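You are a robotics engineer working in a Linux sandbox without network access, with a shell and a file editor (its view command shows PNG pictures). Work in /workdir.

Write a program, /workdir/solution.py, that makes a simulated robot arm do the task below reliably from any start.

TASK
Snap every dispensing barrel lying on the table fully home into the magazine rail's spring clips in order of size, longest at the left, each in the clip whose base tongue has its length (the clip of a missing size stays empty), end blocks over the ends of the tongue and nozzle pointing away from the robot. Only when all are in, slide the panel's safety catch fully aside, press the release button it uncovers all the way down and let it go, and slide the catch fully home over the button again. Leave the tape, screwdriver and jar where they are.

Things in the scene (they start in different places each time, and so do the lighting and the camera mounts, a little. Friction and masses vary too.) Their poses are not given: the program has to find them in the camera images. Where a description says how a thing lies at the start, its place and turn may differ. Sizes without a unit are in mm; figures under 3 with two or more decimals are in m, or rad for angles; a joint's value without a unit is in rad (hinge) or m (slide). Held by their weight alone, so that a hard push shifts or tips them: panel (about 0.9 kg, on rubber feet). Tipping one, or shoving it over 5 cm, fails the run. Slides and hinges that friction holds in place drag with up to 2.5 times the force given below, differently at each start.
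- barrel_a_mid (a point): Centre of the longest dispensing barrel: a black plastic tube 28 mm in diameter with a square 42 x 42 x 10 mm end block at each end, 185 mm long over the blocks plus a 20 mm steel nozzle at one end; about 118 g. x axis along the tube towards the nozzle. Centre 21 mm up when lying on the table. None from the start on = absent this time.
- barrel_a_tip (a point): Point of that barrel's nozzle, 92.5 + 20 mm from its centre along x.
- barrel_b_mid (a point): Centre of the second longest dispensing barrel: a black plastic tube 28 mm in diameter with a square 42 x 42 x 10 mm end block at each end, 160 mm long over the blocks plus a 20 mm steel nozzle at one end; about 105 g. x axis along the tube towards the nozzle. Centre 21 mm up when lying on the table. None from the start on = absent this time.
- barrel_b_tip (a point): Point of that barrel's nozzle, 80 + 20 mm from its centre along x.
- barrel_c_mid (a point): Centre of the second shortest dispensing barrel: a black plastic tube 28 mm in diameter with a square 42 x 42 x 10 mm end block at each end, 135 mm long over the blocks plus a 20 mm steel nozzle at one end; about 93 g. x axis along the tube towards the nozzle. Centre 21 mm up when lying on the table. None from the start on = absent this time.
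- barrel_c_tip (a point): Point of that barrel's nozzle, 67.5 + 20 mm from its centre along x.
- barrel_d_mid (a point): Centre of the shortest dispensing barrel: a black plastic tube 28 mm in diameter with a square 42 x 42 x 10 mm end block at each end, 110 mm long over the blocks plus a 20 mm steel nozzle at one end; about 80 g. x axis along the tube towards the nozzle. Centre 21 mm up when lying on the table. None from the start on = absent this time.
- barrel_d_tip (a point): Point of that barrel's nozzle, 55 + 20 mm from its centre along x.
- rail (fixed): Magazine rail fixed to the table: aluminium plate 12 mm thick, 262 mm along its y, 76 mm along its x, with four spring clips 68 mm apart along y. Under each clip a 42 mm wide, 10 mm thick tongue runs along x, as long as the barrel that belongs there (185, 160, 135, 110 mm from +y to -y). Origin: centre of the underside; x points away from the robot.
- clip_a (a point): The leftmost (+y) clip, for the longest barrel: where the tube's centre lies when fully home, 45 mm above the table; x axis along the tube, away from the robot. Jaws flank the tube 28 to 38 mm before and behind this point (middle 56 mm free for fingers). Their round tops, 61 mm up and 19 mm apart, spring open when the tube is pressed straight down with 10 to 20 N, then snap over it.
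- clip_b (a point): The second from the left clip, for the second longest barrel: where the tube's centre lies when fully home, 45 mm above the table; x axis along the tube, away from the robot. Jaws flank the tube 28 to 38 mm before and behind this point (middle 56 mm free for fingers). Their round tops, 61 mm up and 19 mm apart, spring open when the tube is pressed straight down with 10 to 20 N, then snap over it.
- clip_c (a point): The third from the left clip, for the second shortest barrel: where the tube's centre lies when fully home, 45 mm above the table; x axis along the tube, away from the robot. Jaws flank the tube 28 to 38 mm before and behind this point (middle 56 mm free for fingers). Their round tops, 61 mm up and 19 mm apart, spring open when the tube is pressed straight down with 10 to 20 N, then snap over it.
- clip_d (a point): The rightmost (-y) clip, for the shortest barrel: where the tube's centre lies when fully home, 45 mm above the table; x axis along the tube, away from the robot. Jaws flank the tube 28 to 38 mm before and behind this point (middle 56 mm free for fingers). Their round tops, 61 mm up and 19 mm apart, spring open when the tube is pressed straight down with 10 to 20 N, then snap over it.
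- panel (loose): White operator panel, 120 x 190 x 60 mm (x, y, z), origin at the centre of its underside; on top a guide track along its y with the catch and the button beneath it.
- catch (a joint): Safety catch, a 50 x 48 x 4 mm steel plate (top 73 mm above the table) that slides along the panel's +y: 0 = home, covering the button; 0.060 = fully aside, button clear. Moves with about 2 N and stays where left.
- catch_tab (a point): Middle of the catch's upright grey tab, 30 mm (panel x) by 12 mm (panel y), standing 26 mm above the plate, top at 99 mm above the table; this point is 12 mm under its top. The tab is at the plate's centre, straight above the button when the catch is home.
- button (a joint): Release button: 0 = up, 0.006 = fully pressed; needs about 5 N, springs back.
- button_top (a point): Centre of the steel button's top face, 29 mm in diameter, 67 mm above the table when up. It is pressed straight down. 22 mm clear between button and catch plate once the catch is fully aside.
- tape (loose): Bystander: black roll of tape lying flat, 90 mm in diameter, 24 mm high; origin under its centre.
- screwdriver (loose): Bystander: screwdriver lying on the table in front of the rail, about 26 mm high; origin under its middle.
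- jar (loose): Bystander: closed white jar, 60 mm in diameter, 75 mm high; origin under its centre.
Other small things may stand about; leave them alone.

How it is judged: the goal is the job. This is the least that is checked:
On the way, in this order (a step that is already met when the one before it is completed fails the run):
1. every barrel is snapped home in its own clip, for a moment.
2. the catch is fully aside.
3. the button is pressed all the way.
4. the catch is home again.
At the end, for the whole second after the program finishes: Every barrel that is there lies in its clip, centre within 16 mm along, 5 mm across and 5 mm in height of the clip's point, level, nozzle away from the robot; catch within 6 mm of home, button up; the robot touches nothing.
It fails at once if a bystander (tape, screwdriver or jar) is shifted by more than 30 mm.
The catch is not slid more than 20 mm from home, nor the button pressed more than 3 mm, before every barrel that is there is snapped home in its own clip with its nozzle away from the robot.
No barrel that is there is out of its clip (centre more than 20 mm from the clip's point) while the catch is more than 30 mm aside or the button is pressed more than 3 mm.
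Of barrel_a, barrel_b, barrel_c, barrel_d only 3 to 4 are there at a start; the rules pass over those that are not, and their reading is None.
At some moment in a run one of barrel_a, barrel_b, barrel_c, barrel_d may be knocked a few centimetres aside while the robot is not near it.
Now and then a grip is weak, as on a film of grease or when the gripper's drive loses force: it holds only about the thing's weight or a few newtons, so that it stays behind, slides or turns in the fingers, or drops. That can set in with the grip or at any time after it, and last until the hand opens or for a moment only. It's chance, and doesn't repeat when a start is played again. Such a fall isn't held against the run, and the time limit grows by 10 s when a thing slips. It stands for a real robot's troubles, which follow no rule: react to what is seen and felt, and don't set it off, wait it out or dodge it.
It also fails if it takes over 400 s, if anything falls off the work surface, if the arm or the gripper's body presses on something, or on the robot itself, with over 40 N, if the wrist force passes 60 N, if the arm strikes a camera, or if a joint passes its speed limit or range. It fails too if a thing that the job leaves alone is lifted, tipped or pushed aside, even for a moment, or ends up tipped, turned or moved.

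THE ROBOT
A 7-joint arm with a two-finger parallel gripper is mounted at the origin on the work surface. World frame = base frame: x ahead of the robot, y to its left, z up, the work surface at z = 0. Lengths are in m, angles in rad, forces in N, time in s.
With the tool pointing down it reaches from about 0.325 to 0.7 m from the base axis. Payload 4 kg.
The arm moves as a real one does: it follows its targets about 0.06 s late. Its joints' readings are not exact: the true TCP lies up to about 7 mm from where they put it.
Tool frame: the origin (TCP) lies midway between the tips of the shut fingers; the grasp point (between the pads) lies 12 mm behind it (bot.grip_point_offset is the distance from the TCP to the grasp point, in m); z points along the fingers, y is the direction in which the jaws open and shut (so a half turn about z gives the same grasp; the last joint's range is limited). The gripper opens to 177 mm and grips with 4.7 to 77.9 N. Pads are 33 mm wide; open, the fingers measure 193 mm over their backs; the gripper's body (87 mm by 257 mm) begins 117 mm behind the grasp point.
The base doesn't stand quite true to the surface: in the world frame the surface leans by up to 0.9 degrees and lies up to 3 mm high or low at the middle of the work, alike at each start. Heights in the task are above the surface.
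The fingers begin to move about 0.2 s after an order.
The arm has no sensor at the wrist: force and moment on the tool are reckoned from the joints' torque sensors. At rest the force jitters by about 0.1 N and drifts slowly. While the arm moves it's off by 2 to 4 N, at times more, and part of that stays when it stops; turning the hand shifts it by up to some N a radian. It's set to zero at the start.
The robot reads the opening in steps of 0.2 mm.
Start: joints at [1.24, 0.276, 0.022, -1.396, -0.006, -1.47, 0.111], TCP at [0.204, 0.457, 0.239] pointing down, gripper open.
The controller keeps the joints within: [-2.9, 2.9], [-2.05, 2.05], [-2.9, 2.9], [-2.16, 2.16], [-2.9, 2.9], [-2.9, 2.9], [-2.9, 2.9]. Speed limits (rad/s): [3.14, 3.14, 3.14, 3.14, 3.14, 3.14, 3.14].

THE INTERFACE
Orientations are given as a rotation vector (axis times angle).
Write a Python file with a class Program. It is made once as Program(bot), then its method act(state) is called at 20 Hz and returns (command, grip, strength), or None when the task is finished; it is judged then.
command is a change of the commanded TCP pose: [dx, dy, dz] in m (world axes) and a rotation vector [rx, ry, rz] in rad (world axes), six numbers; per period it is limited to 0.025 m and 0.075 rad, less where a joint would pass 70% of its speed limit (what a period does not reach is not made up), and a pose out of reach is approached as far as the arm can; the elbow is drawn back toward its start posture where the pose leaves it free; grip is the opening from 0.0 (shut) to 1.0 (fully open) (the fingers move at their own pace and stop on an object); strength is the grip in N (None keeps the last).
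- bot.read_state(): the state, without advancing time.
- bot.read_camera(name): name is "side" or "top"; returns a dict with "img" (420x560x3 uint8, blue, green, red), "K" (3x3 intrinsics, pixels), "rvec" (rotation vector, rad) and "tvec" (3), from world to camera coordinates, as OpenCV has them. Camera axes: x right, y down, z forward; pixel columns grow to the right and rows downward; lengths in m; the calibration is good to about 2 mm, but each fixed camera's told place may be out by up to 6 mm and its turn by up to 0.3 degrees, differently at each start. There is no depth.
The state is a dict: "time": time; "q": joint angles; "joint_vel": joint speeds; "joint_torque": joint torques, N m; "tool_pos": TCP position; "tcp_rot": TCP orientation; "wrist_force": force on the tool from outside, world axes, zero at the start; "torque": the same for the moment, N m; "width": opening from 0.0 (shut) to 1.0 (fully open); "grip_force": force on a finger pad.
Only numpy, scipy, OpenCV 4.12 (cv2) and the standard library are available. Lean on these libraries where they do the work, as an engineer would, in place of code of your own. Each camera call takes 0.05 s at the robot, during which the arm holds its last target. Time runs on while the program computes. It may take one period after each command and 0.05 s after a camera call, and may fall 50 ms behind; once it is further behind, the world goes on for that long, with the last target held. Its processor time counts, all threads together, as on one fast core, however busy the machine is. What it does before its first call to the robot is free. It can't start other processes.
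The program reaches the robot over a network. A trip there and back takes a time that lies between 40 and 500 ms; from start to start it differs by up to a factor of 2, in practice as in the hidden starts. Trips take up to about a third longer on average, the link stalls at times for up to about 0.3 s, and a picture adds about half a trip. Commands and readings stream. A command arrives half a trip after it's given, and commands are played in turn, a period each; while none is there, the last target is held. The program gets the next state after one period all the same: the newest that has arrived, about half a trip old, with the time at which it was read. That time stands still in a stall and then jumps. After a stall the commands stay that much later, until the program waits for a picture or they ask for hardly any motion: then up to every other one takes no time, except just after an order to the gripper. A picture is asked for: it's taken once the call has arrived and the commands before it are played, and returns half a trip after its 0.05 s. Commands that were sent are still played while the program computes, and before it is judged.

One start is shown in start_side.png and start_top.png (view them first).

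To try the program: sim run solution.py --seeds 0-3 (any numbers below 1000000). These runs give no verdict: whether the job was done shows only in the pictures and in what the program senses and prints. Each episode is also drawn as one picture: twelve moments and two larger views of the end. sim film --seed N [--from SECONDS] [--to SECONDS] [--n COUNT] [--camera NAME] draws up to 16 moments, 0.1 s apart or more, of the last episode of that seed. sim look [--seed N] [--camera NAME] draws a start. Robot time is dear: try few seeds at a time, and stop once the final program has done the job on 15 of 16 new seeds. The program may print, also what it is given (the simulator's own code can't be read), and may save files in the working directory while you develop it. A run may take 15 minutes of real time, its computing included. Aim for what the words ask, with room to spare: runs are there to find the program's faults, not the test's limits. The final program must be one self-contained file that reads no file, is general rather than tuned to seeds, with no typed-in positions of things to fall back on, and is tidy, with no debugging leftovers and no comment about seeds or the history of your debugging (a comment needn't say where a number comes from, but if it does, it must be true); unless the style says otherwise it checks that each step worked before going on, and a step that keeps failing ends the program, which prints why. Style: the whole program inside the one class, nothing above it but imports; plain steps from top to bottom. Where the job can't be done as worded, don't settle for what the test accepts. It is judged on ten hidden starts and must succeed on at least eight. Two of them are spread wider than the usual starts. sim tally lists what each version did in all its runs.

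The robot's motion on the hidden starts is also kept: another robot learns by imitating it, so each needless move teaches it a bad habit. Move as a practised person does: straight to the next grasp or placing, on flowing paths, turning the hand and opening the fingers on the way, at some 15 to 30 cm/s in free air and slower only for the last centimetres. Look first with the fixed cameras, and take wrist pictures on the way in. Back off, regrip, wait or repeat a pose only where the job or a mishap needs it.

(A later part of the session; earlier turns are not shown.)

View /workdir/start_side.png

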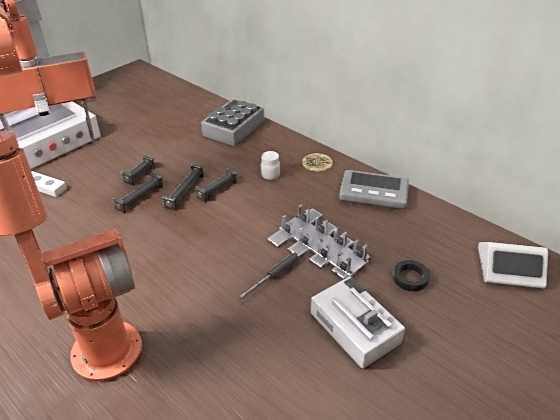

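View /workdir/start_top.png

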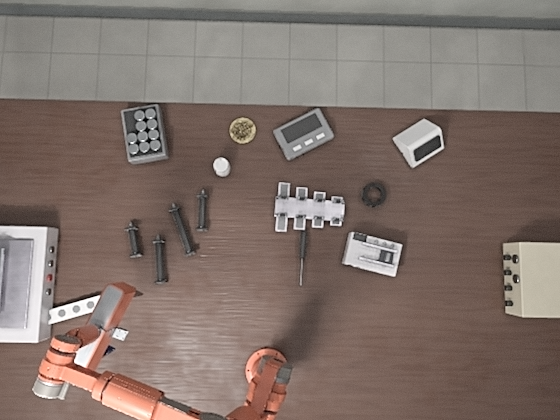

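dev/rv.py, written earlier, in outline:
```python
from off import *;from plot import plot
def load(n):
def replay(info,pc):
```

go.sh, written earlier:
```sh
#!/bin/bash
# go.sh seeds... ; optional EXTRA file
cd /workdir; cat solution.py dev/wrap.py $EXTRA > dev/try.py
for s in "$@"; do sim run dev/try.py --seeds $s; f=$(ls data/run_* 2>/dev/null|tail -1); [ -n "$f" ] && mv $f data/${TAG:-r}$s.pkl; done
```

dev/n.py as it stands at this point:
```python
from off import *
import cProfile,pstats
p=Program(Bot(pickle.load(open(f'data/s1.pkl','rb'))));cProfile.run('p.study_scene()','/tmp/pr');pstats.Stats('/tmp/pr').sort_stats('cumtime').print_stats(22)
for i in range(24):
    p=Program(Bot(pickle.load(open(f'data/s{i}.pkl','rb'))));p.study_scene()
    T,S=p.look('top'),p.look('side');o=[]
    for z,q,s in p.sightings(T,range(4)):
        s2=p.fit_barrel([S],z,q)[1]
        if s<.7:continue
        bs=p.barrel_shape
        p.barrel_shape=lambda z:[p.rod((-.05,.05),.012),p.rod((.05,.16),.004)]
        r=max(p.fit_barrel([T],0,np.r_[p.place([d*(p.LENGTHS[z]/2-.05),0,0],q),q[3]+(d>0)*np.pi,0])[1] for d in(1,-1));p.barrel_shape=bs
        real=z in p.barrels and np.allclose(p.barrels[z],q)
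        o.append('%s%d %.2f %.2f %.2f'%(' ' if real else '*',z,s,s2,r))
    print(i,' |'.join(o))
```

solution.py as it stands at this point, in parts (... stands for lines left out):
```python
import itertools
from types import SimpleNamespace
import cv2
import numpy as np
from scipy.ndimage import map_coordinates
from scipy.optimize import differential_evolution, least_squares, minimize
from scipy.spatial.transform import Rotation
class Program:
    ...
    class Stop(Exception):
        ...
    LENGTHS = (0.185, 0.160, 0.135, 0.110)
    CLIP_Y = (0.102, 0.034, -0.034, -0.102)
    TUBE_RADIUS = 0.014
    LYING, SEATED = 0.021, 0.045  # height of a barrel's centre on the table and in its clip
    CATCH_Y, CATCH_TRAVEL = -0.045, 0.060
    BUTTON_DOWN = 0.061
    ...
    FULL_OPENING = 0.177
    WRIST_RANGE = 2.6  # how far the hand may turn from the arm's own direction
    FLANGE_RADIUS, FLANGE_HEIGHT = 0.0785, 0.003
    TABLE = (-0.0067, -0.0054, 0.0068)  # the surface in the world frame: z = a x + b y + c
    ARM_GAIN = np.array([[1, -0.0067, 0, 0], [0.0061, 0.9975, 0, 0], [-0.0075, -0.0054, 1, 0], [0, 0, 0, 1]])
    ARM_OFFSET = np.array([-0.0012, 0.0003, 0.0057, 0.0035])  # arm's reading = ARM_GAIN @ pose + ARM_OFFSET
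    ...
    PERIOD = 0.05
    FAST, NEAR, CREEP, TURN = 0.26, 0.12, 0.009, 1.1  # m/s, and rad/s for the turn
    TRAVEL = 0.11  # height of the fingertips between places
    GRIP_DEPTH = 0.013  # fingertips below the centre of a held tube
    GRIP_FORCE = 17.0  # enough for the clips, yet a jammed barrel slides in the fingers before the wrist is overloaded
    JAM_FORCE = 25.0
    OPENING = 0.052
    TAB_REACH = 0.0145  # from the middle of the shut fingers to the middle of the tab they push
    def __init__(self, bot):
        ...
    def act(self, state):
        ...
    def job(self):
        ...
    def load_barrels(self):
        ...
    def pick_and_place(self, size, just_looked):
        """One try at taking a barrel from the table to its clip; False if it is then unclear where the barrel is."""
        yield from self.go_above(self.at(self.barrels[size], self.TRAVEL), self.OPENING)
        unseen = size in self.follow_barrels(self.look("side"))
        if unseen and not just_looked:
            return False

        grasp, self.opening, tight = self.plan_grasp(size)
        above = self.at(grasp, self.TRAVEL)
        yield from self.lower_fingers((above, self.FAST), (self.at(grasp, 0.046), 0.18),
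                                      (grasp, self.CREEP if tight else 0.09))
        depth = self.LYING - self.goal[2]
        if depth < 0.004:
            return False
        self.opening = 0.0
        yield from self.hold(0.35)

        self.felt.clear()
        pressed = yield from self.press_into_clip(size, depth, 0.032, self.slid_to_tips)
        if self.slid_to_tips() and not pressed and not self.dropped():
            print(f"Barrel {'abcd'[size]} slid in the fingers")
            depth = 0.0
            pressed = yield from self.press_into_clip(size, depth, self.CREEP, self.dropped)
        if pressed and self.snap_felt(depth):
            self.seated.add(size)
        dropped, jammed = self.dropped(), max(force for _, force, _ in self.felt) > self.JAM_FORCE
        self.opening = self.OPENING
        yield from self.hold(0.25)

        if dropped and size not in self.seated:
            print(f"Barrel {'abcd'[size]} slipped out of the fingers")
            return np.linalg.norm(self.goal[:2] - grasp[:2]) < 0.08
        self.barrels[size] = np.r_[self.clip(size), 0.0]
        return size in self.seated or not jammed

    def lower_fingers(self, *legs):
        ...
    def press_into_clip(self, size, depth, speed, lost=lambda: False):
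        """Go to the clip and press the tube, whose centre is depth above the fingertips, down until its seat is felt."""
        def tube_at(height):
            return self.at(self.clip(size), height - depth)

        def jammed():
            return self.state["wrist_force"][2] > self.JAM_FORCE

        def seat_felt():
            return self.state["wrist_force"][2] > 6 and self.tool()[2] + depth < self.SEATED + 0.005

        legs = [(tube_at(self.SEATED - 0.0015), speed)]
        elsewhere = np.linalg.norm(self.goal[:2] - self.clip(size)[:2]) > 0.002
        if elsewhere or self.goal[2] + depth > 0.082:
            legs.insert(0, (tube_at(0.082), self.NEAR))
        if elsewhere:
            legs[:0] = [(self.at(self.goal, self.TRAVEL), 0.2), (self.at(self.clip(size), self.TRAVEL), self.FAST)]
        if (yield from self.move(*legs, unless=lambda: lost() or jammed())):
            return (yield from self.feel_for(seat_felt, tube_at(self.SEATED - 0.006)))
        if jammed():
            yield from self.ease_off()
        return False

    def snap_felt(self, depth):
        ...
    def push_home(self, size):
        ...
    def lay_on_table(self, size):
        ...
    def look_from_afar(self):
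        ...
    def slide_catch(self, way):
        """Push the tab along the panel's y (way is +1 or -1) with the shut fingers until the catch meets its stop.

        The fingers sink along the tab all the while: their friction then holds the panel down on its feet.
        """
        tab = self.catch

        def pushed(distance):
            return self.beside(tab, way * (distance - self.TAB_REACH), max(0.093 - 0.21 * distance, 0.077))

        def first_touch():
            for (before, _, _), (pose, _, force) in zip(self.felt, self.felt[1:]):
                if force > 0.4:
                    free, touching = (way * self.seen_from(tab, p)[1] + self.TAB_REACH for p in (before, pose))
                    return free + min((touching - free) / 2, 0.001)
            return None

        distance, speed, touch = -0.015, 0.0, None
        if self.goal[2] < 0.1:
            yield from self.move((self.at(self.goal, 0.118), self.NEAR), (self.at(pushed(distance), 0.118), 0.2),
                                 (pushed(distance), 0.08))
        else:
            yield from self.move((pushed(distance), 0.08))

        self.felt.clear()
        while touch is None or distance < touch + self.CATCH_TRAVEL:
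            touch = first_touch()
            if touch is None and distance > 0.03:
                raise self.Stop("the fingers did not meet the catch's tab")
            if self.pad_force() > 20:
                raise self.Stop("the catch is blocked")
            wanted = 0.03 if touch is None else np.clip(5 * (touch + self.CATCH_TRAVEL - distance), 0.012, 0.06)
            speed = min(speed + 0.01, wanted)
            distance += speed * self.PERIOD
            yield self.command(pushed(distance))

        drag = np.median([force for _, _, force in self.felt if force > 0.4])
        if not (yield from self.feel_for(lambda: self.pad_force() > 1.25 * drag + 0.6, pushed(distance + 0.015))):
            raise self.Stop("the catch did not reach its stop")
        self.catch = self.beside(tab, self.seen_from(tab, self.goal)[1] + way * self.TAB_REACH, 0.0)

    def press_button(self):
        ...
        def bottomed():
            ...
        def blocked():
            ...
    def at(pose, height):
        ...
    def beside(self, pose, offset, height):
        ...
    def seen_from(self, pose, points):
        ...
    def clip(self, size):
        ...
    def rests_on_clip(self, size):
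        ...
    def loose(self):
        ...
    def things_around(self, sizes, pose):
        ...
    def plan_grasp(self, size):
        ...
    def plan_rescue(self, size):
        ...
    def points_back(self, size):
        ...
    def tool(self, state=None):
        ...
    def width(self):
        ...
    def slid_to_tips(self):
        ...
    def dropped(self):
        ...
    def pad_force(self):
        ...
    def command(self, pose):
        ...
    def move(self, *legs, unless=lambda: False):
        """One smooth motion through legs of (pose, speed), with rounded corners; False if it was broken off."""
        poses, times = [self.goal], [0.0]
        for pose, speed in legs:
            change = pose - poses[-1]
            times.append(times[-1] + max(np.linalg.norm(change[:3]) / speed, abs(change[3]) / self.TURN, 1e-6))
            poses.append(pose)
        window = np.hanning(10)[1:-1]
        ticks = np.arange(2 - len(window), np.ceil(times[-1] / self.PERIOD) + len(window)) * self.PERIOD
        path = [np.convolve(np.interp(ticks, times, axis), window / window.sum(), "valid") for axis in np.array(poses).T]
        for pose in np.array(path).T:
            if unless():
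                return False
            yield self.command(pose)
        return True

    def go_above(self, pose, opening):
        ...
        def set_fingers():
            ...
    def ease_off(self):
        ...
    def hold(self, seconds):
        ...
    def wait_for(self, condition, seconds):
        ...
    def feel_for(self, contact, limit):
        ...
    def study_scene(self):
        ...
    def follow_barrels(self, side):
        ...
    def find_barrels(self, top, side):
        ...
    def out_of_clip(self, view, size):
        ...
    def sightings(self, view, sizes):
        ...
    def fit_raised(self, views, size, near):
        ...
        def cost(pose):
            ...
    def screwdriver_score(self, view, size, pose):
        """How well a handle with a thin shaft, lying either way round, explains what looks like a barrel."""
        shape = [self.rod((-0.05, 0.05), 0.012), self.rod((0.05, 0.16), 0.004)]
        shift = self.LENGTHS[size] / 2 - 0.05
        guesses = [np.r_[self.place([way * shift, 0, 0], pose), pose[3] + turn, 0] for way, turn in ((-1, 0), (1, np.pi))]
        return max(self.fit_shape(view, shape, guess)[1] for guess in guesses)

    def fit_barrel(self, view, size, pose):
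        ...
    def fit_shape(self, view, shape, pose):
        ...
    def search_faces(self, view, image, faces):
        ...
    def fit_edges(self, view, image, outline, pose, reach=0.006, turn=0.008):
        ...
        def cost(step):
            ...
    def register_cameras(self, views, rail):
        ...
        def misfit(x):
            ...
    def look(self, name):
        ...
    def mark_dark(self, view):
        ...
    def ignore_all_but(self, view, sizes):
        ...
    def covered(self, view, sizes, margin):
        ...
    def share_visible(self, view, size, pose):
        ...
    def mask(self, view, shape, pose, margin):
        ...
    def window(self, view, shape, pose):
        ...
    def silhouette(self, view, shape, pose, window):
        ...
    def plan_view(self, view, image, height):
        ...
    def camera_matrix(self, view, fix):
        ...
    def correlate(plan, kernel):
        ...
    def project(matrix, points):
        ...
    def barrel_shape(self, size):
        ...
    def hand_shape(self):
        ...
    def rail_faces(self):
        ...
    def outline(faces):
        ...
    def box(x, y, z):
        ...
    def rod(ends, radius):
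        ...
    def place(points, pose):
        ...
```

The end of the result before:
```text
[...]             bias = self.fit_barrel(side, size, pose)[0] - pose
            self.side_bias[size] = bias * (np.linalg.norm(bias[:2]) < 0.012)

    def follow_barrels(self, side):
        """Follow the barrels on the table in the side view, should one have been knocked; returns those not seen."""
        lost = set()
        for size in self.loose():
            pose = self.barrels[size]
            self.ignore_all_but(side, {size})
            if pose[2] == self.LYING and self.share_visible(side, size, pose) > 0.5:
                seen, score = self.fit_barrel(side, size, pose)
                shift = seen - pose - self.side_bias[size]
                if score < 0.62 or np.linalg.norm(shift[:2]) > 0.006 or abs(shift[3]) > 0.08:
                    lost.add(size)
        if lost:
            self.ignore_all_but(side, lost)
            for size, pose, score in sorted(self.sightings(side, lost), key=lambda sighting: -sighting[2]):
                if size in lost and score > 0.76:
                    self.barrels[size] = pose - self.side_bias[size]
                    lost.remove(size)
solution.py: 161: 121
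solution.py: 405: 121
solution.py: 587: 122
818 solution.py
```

```bash
cd /workdir; python3 - <<'E'
s=open('solution.py').read()
def R(a,b,n=1):
    global s
    assert s.count(a)==n,a
    s=s.replace(a,b)
R('''        dropped, jammed = self.dropped(), max(force for _, force, _ in self.felt) > self.JAM_FORCE
''','''        dropped, hand = self.dropped(), self.tool()
        jammed = max(force for _, force, _ in self.felt) > self.JAM_FORCE
''')
R("return np.linalg.norm(self.goal[:2] - grasp[:2]) < 0.08","return np.linalg.norm(hand[:3] - grasp[:3]) < 0.065  # it hardly left the table")
R("1.25 * drag + 0.6","1.1 * drag + 0.6")
R('''        if self.goal[2] < 0.1:
            yield from self.move((self.at(self.goal, 0.118), self.NEAR), (self.at(pushed(distance), 0.118), 0.2),
                                 (pushed(distance), 0.08))
        else:
            yield from self.move((pushed(distance), 0.08))
''','''        over_tab = [(self.at(self.goal, 0.118), self.NEAR), (self.at(pushed(distance), 0.118), 0.2)] if way < 0 else []
        yield from self.move(*over_tab, (pushed(distance), 0.08))
''')
R("Go to the clip and press the tube, whose centre is depth above the fingertips, down until its seat is felt.","Go to the clip and press the tube, its centre depth above the fingertips, down until its seat is felt.")
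R('''        window = np.hanning(10)[1:-1]
''','''        window = np.hanning(10)[1:-1] / np.hanning(10).sum()
''')
R("axis), window / window.sum(), ","axis), window, ")
R('''        guesses = [np.r_[self.place([way * shift, 0, 0], pose), pose[3] + turn, 0] for way, turn in ((-1, 0), (1, np.pi))]''','''        guesses = [np.r_[self.place([along, 0, 0], pose), pose[3] + turn, 0]
                   for along, turn in ((-shift, 0), (shift, np.pi))]''')
open('solution.py','w').write(s)
E
awk 'length>120{print FNR}' solution.py; sim run solution.py --seeds 200-203
```

```text
seed 200: ran (49.22 s, 1.18 s of it while the program computed)
  peaks (forces smoothed over 0.04 s; joint_speed as a share of its limit): {'wrist_N': 20.5, 'joint_speed': 0.17}
  printed:
    Done: 4 barrels snapped in, button pressed, catch home
seed 201: ran (45.0 s, 1.27 s of it while the program computed)
  peaks (forces smoothed over 0.04 s; joint_speed as a share of its limit): {'wrist_N': 15.77, 'joint_speed': 0.23}
  printed:
    Done: 3 barrels snapped in, button pressed, catch home
seed 202: ran (40.66 s, 1.06 s of it while the program computed)
  peaks (forces smoothed over 0.04 s; joint_speed as a share of its limit): {'wrist_N': 18.59, 'joint_speed': 0.24}
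  printed:
    Done: 3 barrels snapped in, button pressed, catch home
seed 203: ran (52.67 s, 1.45 s of it while the program computed)
  peaks (forces smoothed over 0.04 s; joint_speed as a share of its limit): {'wrist_N': 17.98, 'joint_speed': 0.26}
  printed:
    Done: 4 barrels snapped in, button pressed, catch home
seed 200 drawn, picture: /workdir/pics/film_58_200.png
seed 201 drawn, picture: /workdir/pics/film_58_201.png
seed 202 drawn, picture: /workdir/pics/film_58_202.png
seed 203 drawn, picture: /workdir/pics/film_58_203.png
4 run
```

View /workdir/pics/film_58_201.png

```bash
cd /workdir; sim run solution.py --seeds 204-209
```

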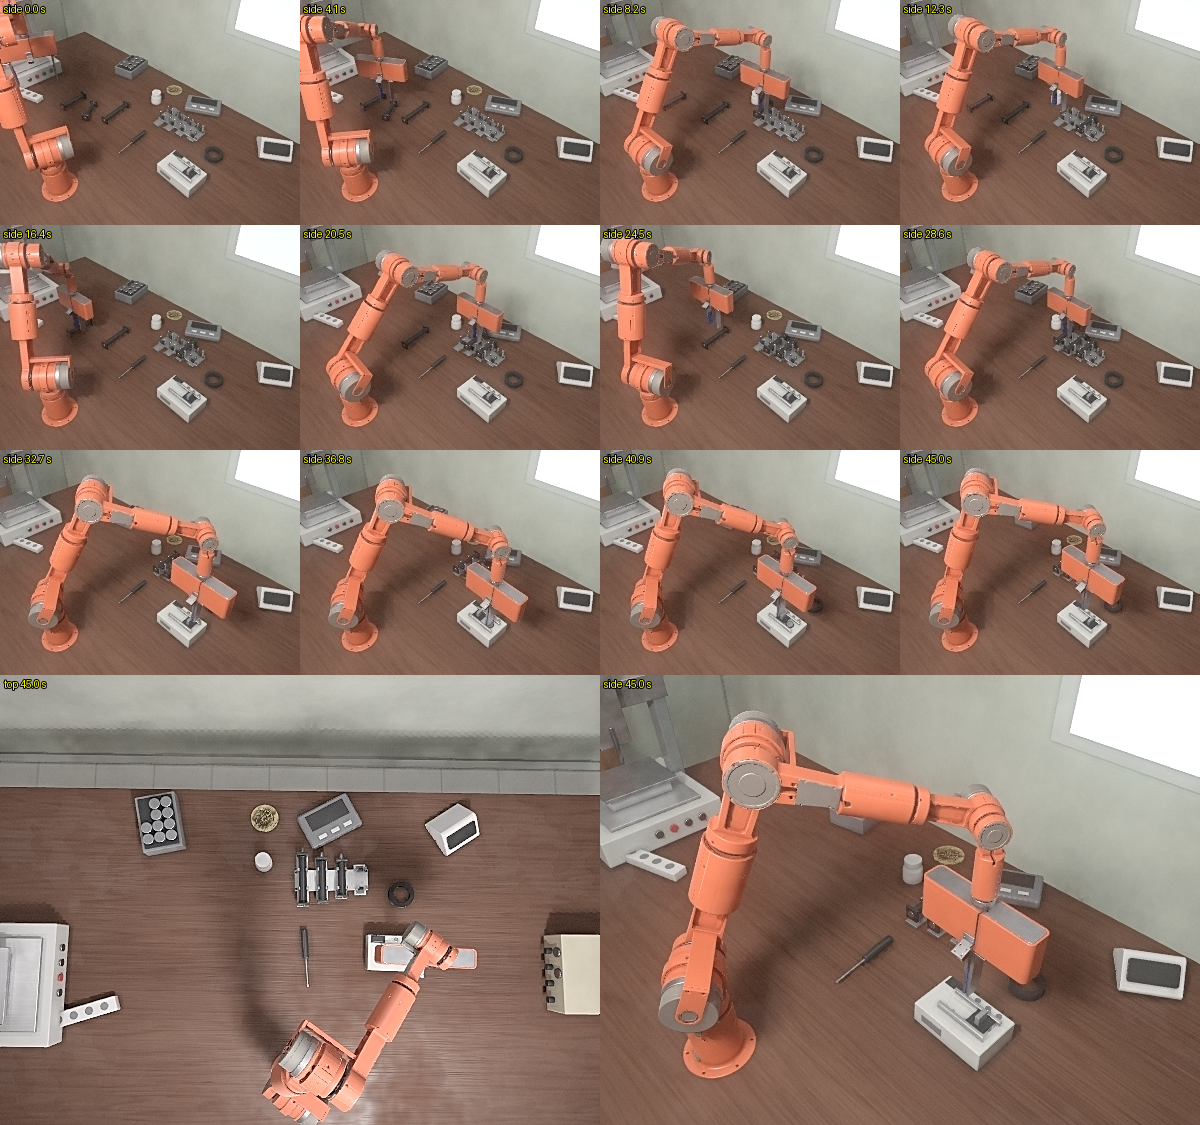

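```text
seed 204: ran (55.32 s, 1.15 s of it while the program computed)
  peaks (forces smoothed over 0.04 s; joint_speed as a share of its limit): {'wrist_N': 17.4, 'joint_speed': 0.2}
  printed:
    Done: 4 barrels snapped in, button pressed, catch home
seed 205: ran (55.27 s, 1.08 s of it while the program computed)
  peaks (forces smoothed over 0.04 s; joint_speed as a share of its limit): {'wrist_N': 18.84, 'joint_speed': 0.24}
  printed:
    Done: 4 barrels snapped in, button pressed, catch home
seed 206: ran (50.78 s, 1.2 s of it while the program computed)
  peaks (forces smoothed over 0.04 s; joint_speed as a share of its limit): {'wrist_N': 11.79, 'joint_speed': 0.25}
  printed:
    Done: 4 barrels snapped in, button pressed, catch home
seed 207: ran (43.63 s, 1.23 s of it while the program computed)
  peaks (forces smoothed over 0.04 s; joint_speed as a share of its limit): {'wrist_N': 12.57, 'joint_speed': 0.21}
  printed:
    Done: 3 barrels snapped in, button pressed, catch home
seed 208: ran (53.46 s, 0.78 s of it while the program computed)
  peaks (forces smoothed over 0.04 s; joint_speed as a share of its limit): {'wrist_N': 18.46, 'joint_speed': 0.28}
  printed:
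    Done: 4 barrels snapped in, button pressed, catch home
seed 209: ran (50.58 s, 0.55 s of it while the program computed)
  peaks (forces smoothed over 0.04 s; joint_speed as a share of its limit): {'wrist_N': 39.2, 'joint_speed': 0.28}
  printed:
    Done: 4 barrels snapped in, button pressed, catch home
seed 204 drawn, picture: /workdir/pics/film_64_204.png
seed 205 drawn, picture: /workdir/pics/film_64_205.png
seed 206 drawn, picture: /workdir/pics/film_64_206.png
seed 207 drawn, picture: /workdir/pics/film_64_207.png
seed 208 drawn, picture: /workdir/pics/film_64_208.png
seed 209 drawn, picture: /workdir/pics/film_64_209.png
6 run
```

```bash
cd /workdir; cp pics/film_64_209.png z2.png; dev/go.sh 209
```

View /workdir/z2.png

```text
seed 209: stopped at 41.53 s: the program stopped with an error, or used up its computing time (41.53 s, 0.44 s of it while the program computed)
  peaks (forces smoothed over 0.04 s; joint_speed as a share of its limit): {'wrist_N': 22.44, 'joint_speed': 0.28}
  printed:
    Traceback (most recent call last):
      File "/workdir/dev/try.py", line 855, in slide_catch
        print('t%.1f catch touch %.1f drag %.1f stop %.1f end %.1f F %.1f'%(s.state['time'],f[0][0],d,next(x[0] for x in f[5:] if x[1]>1.25*d+.6),way*s.seen_from(t,s.goal)[1]*1e3+14.5,s.pad_force()))
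                                                                                                      ~~~~^^^^^^^^^^^^^^^^^^^^^^^^^^^^^^^^^^^^^^^
    StopIteration
    
    The above exception was the direct cause of the following exception:
    
    Traceback (most recent call last):
      File "/workdir/dev/try.py", line 859, in act
        c=super().act(st)
      File "/workdir/dev/try.py", line 66, in act
        return next(self.steps, None)
      File "/workdir/dev/try.py", line 89, in job
        yield from self.slide_catch(+1)
    RuntimeError: generator raised StopIteration
    t9.4 snap True peak 8.2 low -2.8 seat 43.4 F [1.8 4.3 6.6]
    t20.3 snap True peak 8.4 low -5.2 seat 44.3 F [1.3 1.6 6.7]
    t28.8 snap True peak 8.4 low -2.6 seat 44.3 F [0.4 5.6 6.2]
    t35.4 snap True peak 8.2 low -3.0 seat 44.5 F [0.5 4.7 6.4]
      clip 0 False vis 0.92 sc 0.78 [-1.  -6.1]
      clip 2 False vis 0.85 sc 0.61 [-3.   6.6]
      clip 1 False vis 0.87 sc 0.59 [0.3 1. ]
      clip 3 False vis 0.85 sc 0.59 [-1.2  5.5]
seed 209 drawn, picture: /workdir/pics/film_65_209.png
1 run
```

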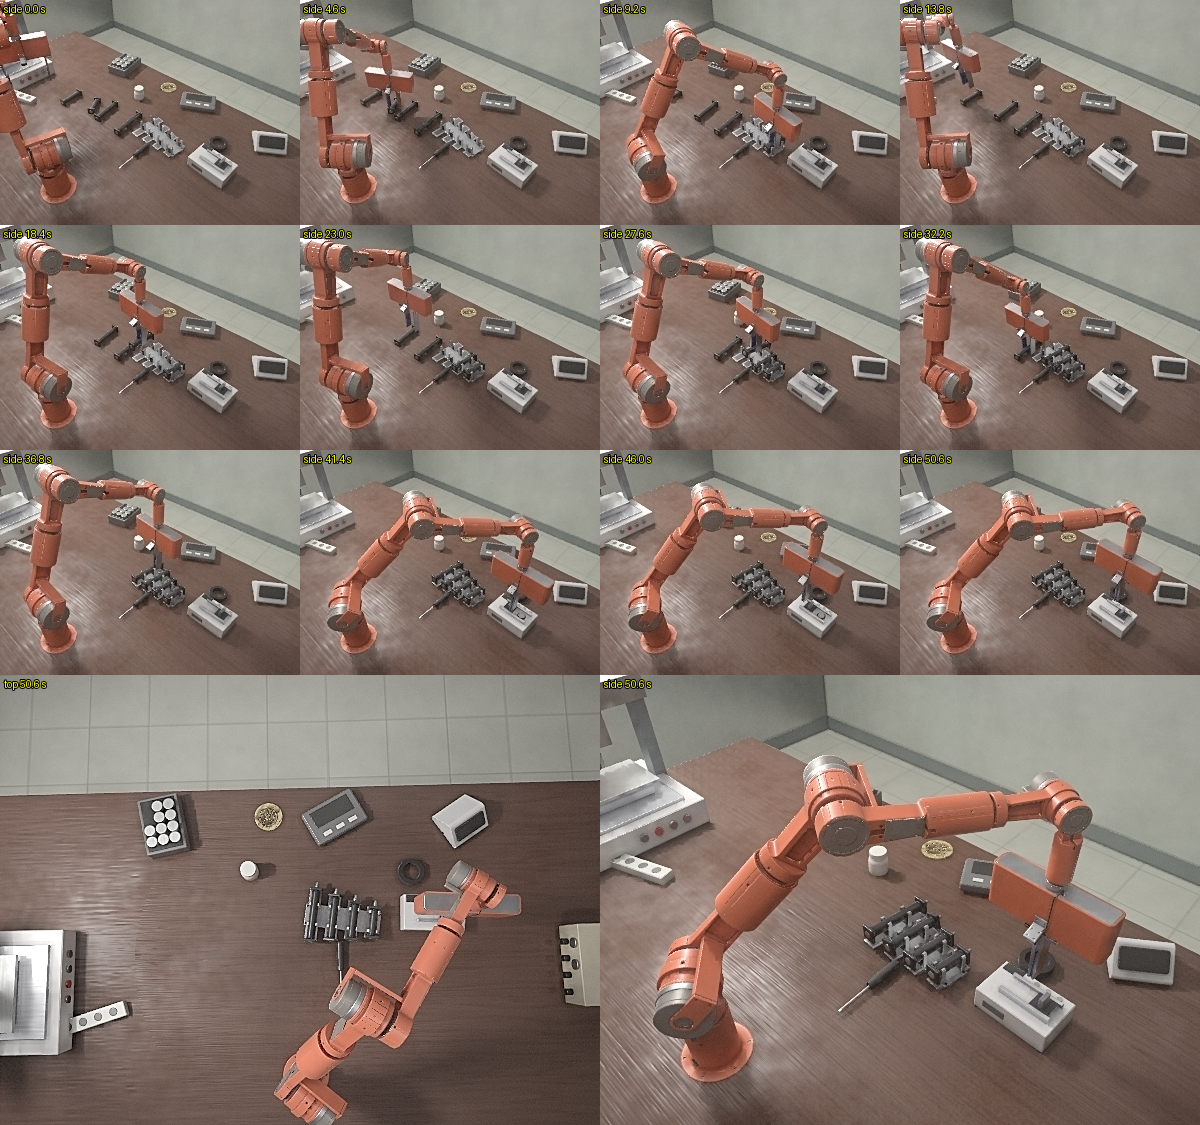

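```bash
cd /workdir; sed -i 's/1.25\*d+.6/1.1*d+.6/' dev/wrap.py; head -6 dev/i_btn.py | head -5 > dev/i_pan.py; cat dev/i_pan.py; EXTRA=dev/i_pan.py TAG=pan dev/go.sh 209
cat > dev/u.py <<'E'
from rv import *
E=[]
for i in range(24):
    p=Program(Bot(pickle.load(open(f'data/s{i}.pkl','rb'))));p.study_scene();T=p.look('top')
    for z in p.barrels:
        p.ignore_all_but(T,{z});c=np.r_[p.clip(z),0];q,s=p.fit_barrel(T,z,c);E.append((s,p.share_visible(T,z,c),p.out_of_clip(T,z)))
E=np.array(E);print(np.percentile(E,[0,10,50,90,100],axis=0),E[:,2].mean())
log,_,_=load('pan209');print([(l[0][1],round(l[1]['wrist_force'][2])) for l in log if np.linalg.norm(l[1]['wrist_force'])>12])
E
python3 dev/u.py
```

```text

_Q=Program
class Program(_Q):
    def load_barrels(s):
        s.barrels={};return;yield
seed 209: ran (18.52 s, 0.49 s of it while the program computed)
  peaks (forces smoothed over 0.04 s; joint_speed as a share of its limit): {'wrist_N': 12.88, 'joint_speed': 0.34}
  printed:
    t9.0 catch touch 1.1 drag 2.1 stop 57.5 end 60.9 F 3.3
      button z 61.2 F 8.1
    t16.1 catch touch 2.5 drag 2.1 stop 62.3 end 66.0 F 3.0
    Done: 0 barrels snapped in, button pressed, catch home
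seed 209 drawn, picture: /workdir/pics/film_66_209.png
1 run
[[-0.111  0.662  1.   ]
 [ 0.086  0.767  1.   ]
 [ 0.22   0.882  1.   ]
 [ 0.291  0.929  1.   ]
 [ 0.359  0.966  1.   ]] 1.0
[('slide_catch', 12), ('slide_catch', 12), ('slide_catch', 13), ('slide_catch', 13), ('slide_catch', 14), ('slide_catch', 14)]
```

```bash
cd /workdir; sim run solution.py --seeds 210-215; python3 - <<'E'
import cv2,numpy as np,glob
T=[];S=[]
for s in range(200,216):
    f=sorted(glob.glob(f'pics/film_*_{s}.png'))[0];im=cv2.imread(f)
    a=np.hstack([im[820:1020,100:480],im[850:1070,830:1130][10:210]]);a=cv2.resize(a,None,fx=1,fy=1);cv2.putText(a,str(s),(3,18),0,.6,(0,255,255),2);T.append(a)
T+=[T[0]*0]*2
cv2.imwrite('z1.png',np.vstack([np.hstack(T[i:i+3]) for i in range(0,18,3)]))
E
```

View /workdir/z1.png

```text
seed 210: ran (54.57 s, 0.47 s of it while the program computed)
  peaks (forces smoothed over 0.04 s; joint_speed as a share of its limit): {'wrist_N': 18.6, 'joint_speed': 0.22}
  printed:
    Done: 4 barrels snapped in, button pressed, catch home
seed 211: ran (52.17 s, 0.46 s of it while the program computed)
  peaks (forces smoothed over 0.04 s; joint_speed as a share of its limit): {'wrist_N': 14.75, 'joint_speed': 0.29}
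  printed:
    Done: 4 barrels snapped in, button pressed, catch home
seed 212: ran (40.23 s, 0.42 s of it while the program computed)
  peaks (forces smoothed over 0.04 s; joint_speed as a share of its limit): {'wrist_N': 22.96, 'joint_speed': 0.19}
  printed:
    Done: 3 barrels snapped in, button pressed, catch home
seed 213: ran (42.9 s, 0.44 s of it while the program computed)
  peaks (forces smoothed over 0.04 s; joint_speed as a share of its limit): {'wrist_N': 14.11, 'joint_speed': 0.27}
  printed:
    Done: 3 barrels snapped in, button pressed, catch home
seed 214: ran (40.43 s, 0.53 s of it while the program computed)
  peaks (forces smoothed over 0.04 s; joint_speed as a share of its limit): {'wrist_N': 21.9, 'joint_speed': 0.2}
  printed:
    Done: 3 barrels snapped in, button pressed, catch home
seed 215: ran (44.48 s, 0.54 s of it while the program computed)
  peaks (forces smoothed over 0.04 s; joint_speed as a share of its limit): {'wrist_N': 15.63, 'joint_speed': 0.25}
  printed:
    Done: 3 barrels snapped in, button pressed, catch home
seed 210 drawn, picture: /workdir/pics/film_72_210.png
seed 211 drawn, picture: /workdir/pics/film_72_211.png
seed 212 drawn, picture: /workdir/pics/film_72_212.png
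seed 213 drawn, picture: /workdir/pics/film_72_213.png
seed 214 drawn, picture: /workdir/pics/film_72_214.png
seed 215 drawn, picture: /workdir/pics/film_72_215.png
6 run
```

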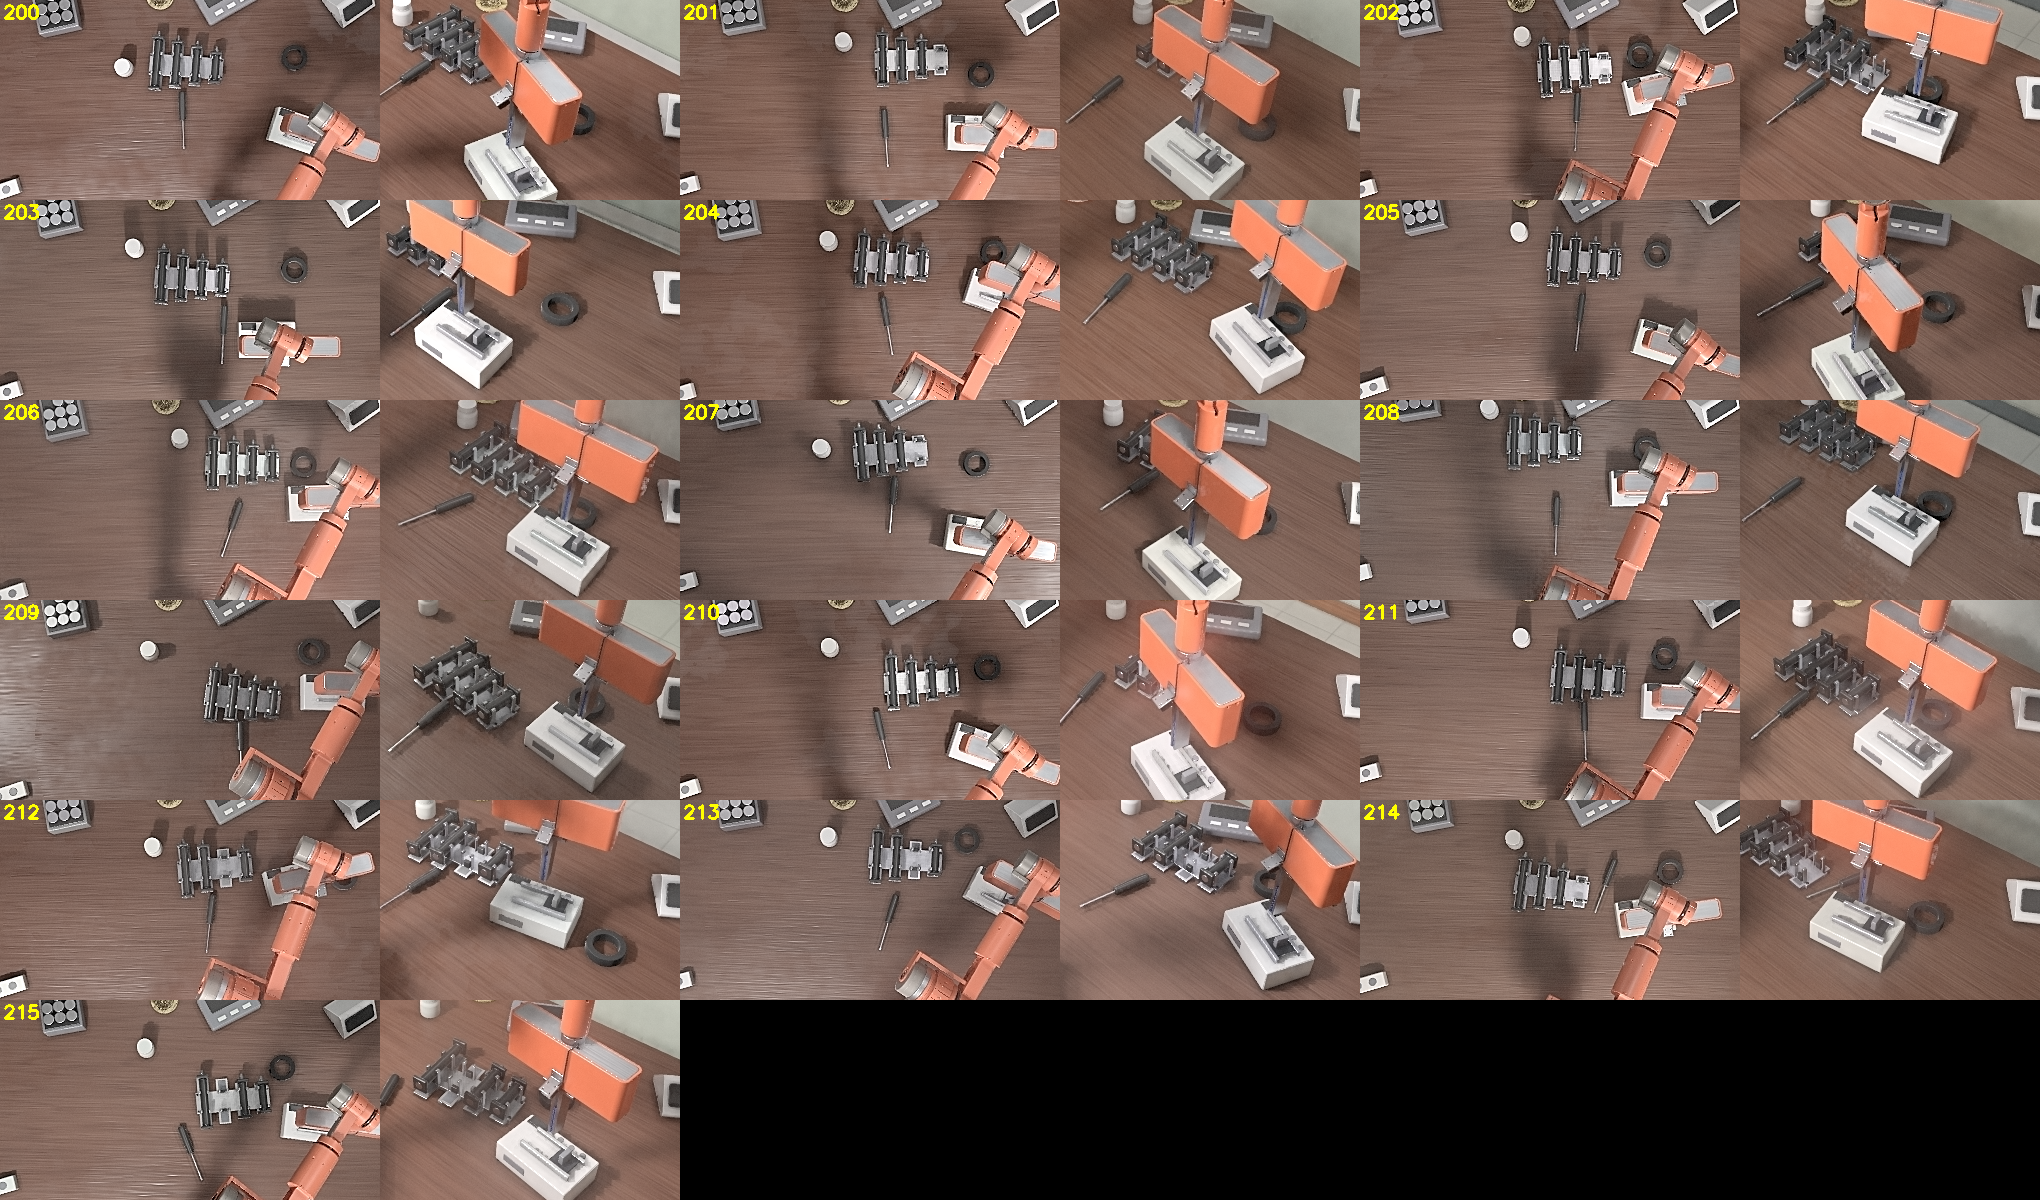

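```bash
cd /workdir; sim tally | tail -12; grep -n -i "print\|seed\|open(\|dbg" solution.py; python3 - <<'E'
import ast,re
s=open('solution.py').read();t=ast.parse(s);print([type(n).__name__ for n in t.body])
print('unused',[n.name for n in t.body[-1].body if isinstance(n,ast.FunctionDef) and len(re.findall(r'\b'+n.name+r'\b',s))<2])
E
rm -f z1.png z2.png m_*.png
```

```text
version 8, dev/try.py: 1 runs, on seeds 3; peak wrist force 25 N, highest fall 47 mm, largest shift of a thing to be left alone 150 mm
version 9, dev/try.py: 1 runs, on seeds 5; peak wrist force 57 N, highest fall 39 mm, largest shift of a thing to be left alone 0 mm
version 10, dev/try.py: 1 runs, on seeds 8; peak wrist force 27 N, highest fall 38 mm, largest shift of a thing to be left alone 0 mm
version 11, dev/try.py: 4 runs, on seeds 100-103; peak wrist force 21 N, highest fall 0 mm, largest shift of a thing to be left alone 1 mm
version 12, dev/try.py: 2 runs, on seeds 2,13; peak wrist force 13 N, highest fall 0 mm, largest shift of a thing to be left alone 0 mm
version 13, dev/try.py: 2 runs, on seeds 5,22; peak wrist force 34 N, highest fall 45 mm, largest shift of a thing to be left alone 0 mm
version 14, dev/try.py: 1 runs, on seeds 22; peak wrist force 6 N, highest fall 45 mm, largest shift of a thing to be left alone 0 mm
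version 15, dev/try.py: 1 runs, on seeds 19; peak wrist force 25 N, highest fall 0 mm, largest shift of a thing to be left alone 0 mm
version 16, dev/try.py: 1 runs, on seeds 22; peak wrist force 20 N, highest fall 42 mm, largest shift of a thing to be left alone 0 mm
version 17, solution.py as it stands: 16 runs, on seeds 200-215; peak wrist force 39 N, highest fall 0 mm, largest shift of a thing to be left alone 0 mm
version 18, dev/try.py: 1 runs, on seeds 209; peak wrist force 22 N, highest fall 0 mm, largest shift of a thing to be left alone 0 mm
version 19, dev/try.py: 1 runs, on seeds 209; peak wrist force 13 N, highest fall 0 mm, largest shift of a thing to be left alone 0 mm
68:            print("Stopped:", reason)
94:        print("Done:", len(self.seated), "barrels snapped in, button pressed, catch home")
139:            print(f"Barrel {'abcd'[size]} slid in the fingers")
150:            print(f"Barrel {'abcd'[size]} slipped out of the fingers")
158:            print("A finger met something on its way down")
196:        print(f"Pressing barrel {'abcd'[size]} home with the fingertips")
206:        print(f"Laying barrel {'abcd'[size]} back on the table")
231:        print("Standing back to look for the barrels")
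576:        fit = differential_evolution(cost, bounds, popsize=10, maxiter=45, tol=0.005, polish=False, seed=0)
['Import', 'ImportFrom', 'Import', 'Import', 'ImportFrom', 'ImportFrom', 'ImportFrom', 'ClassDef']
unused ['__init__', 'act']
```

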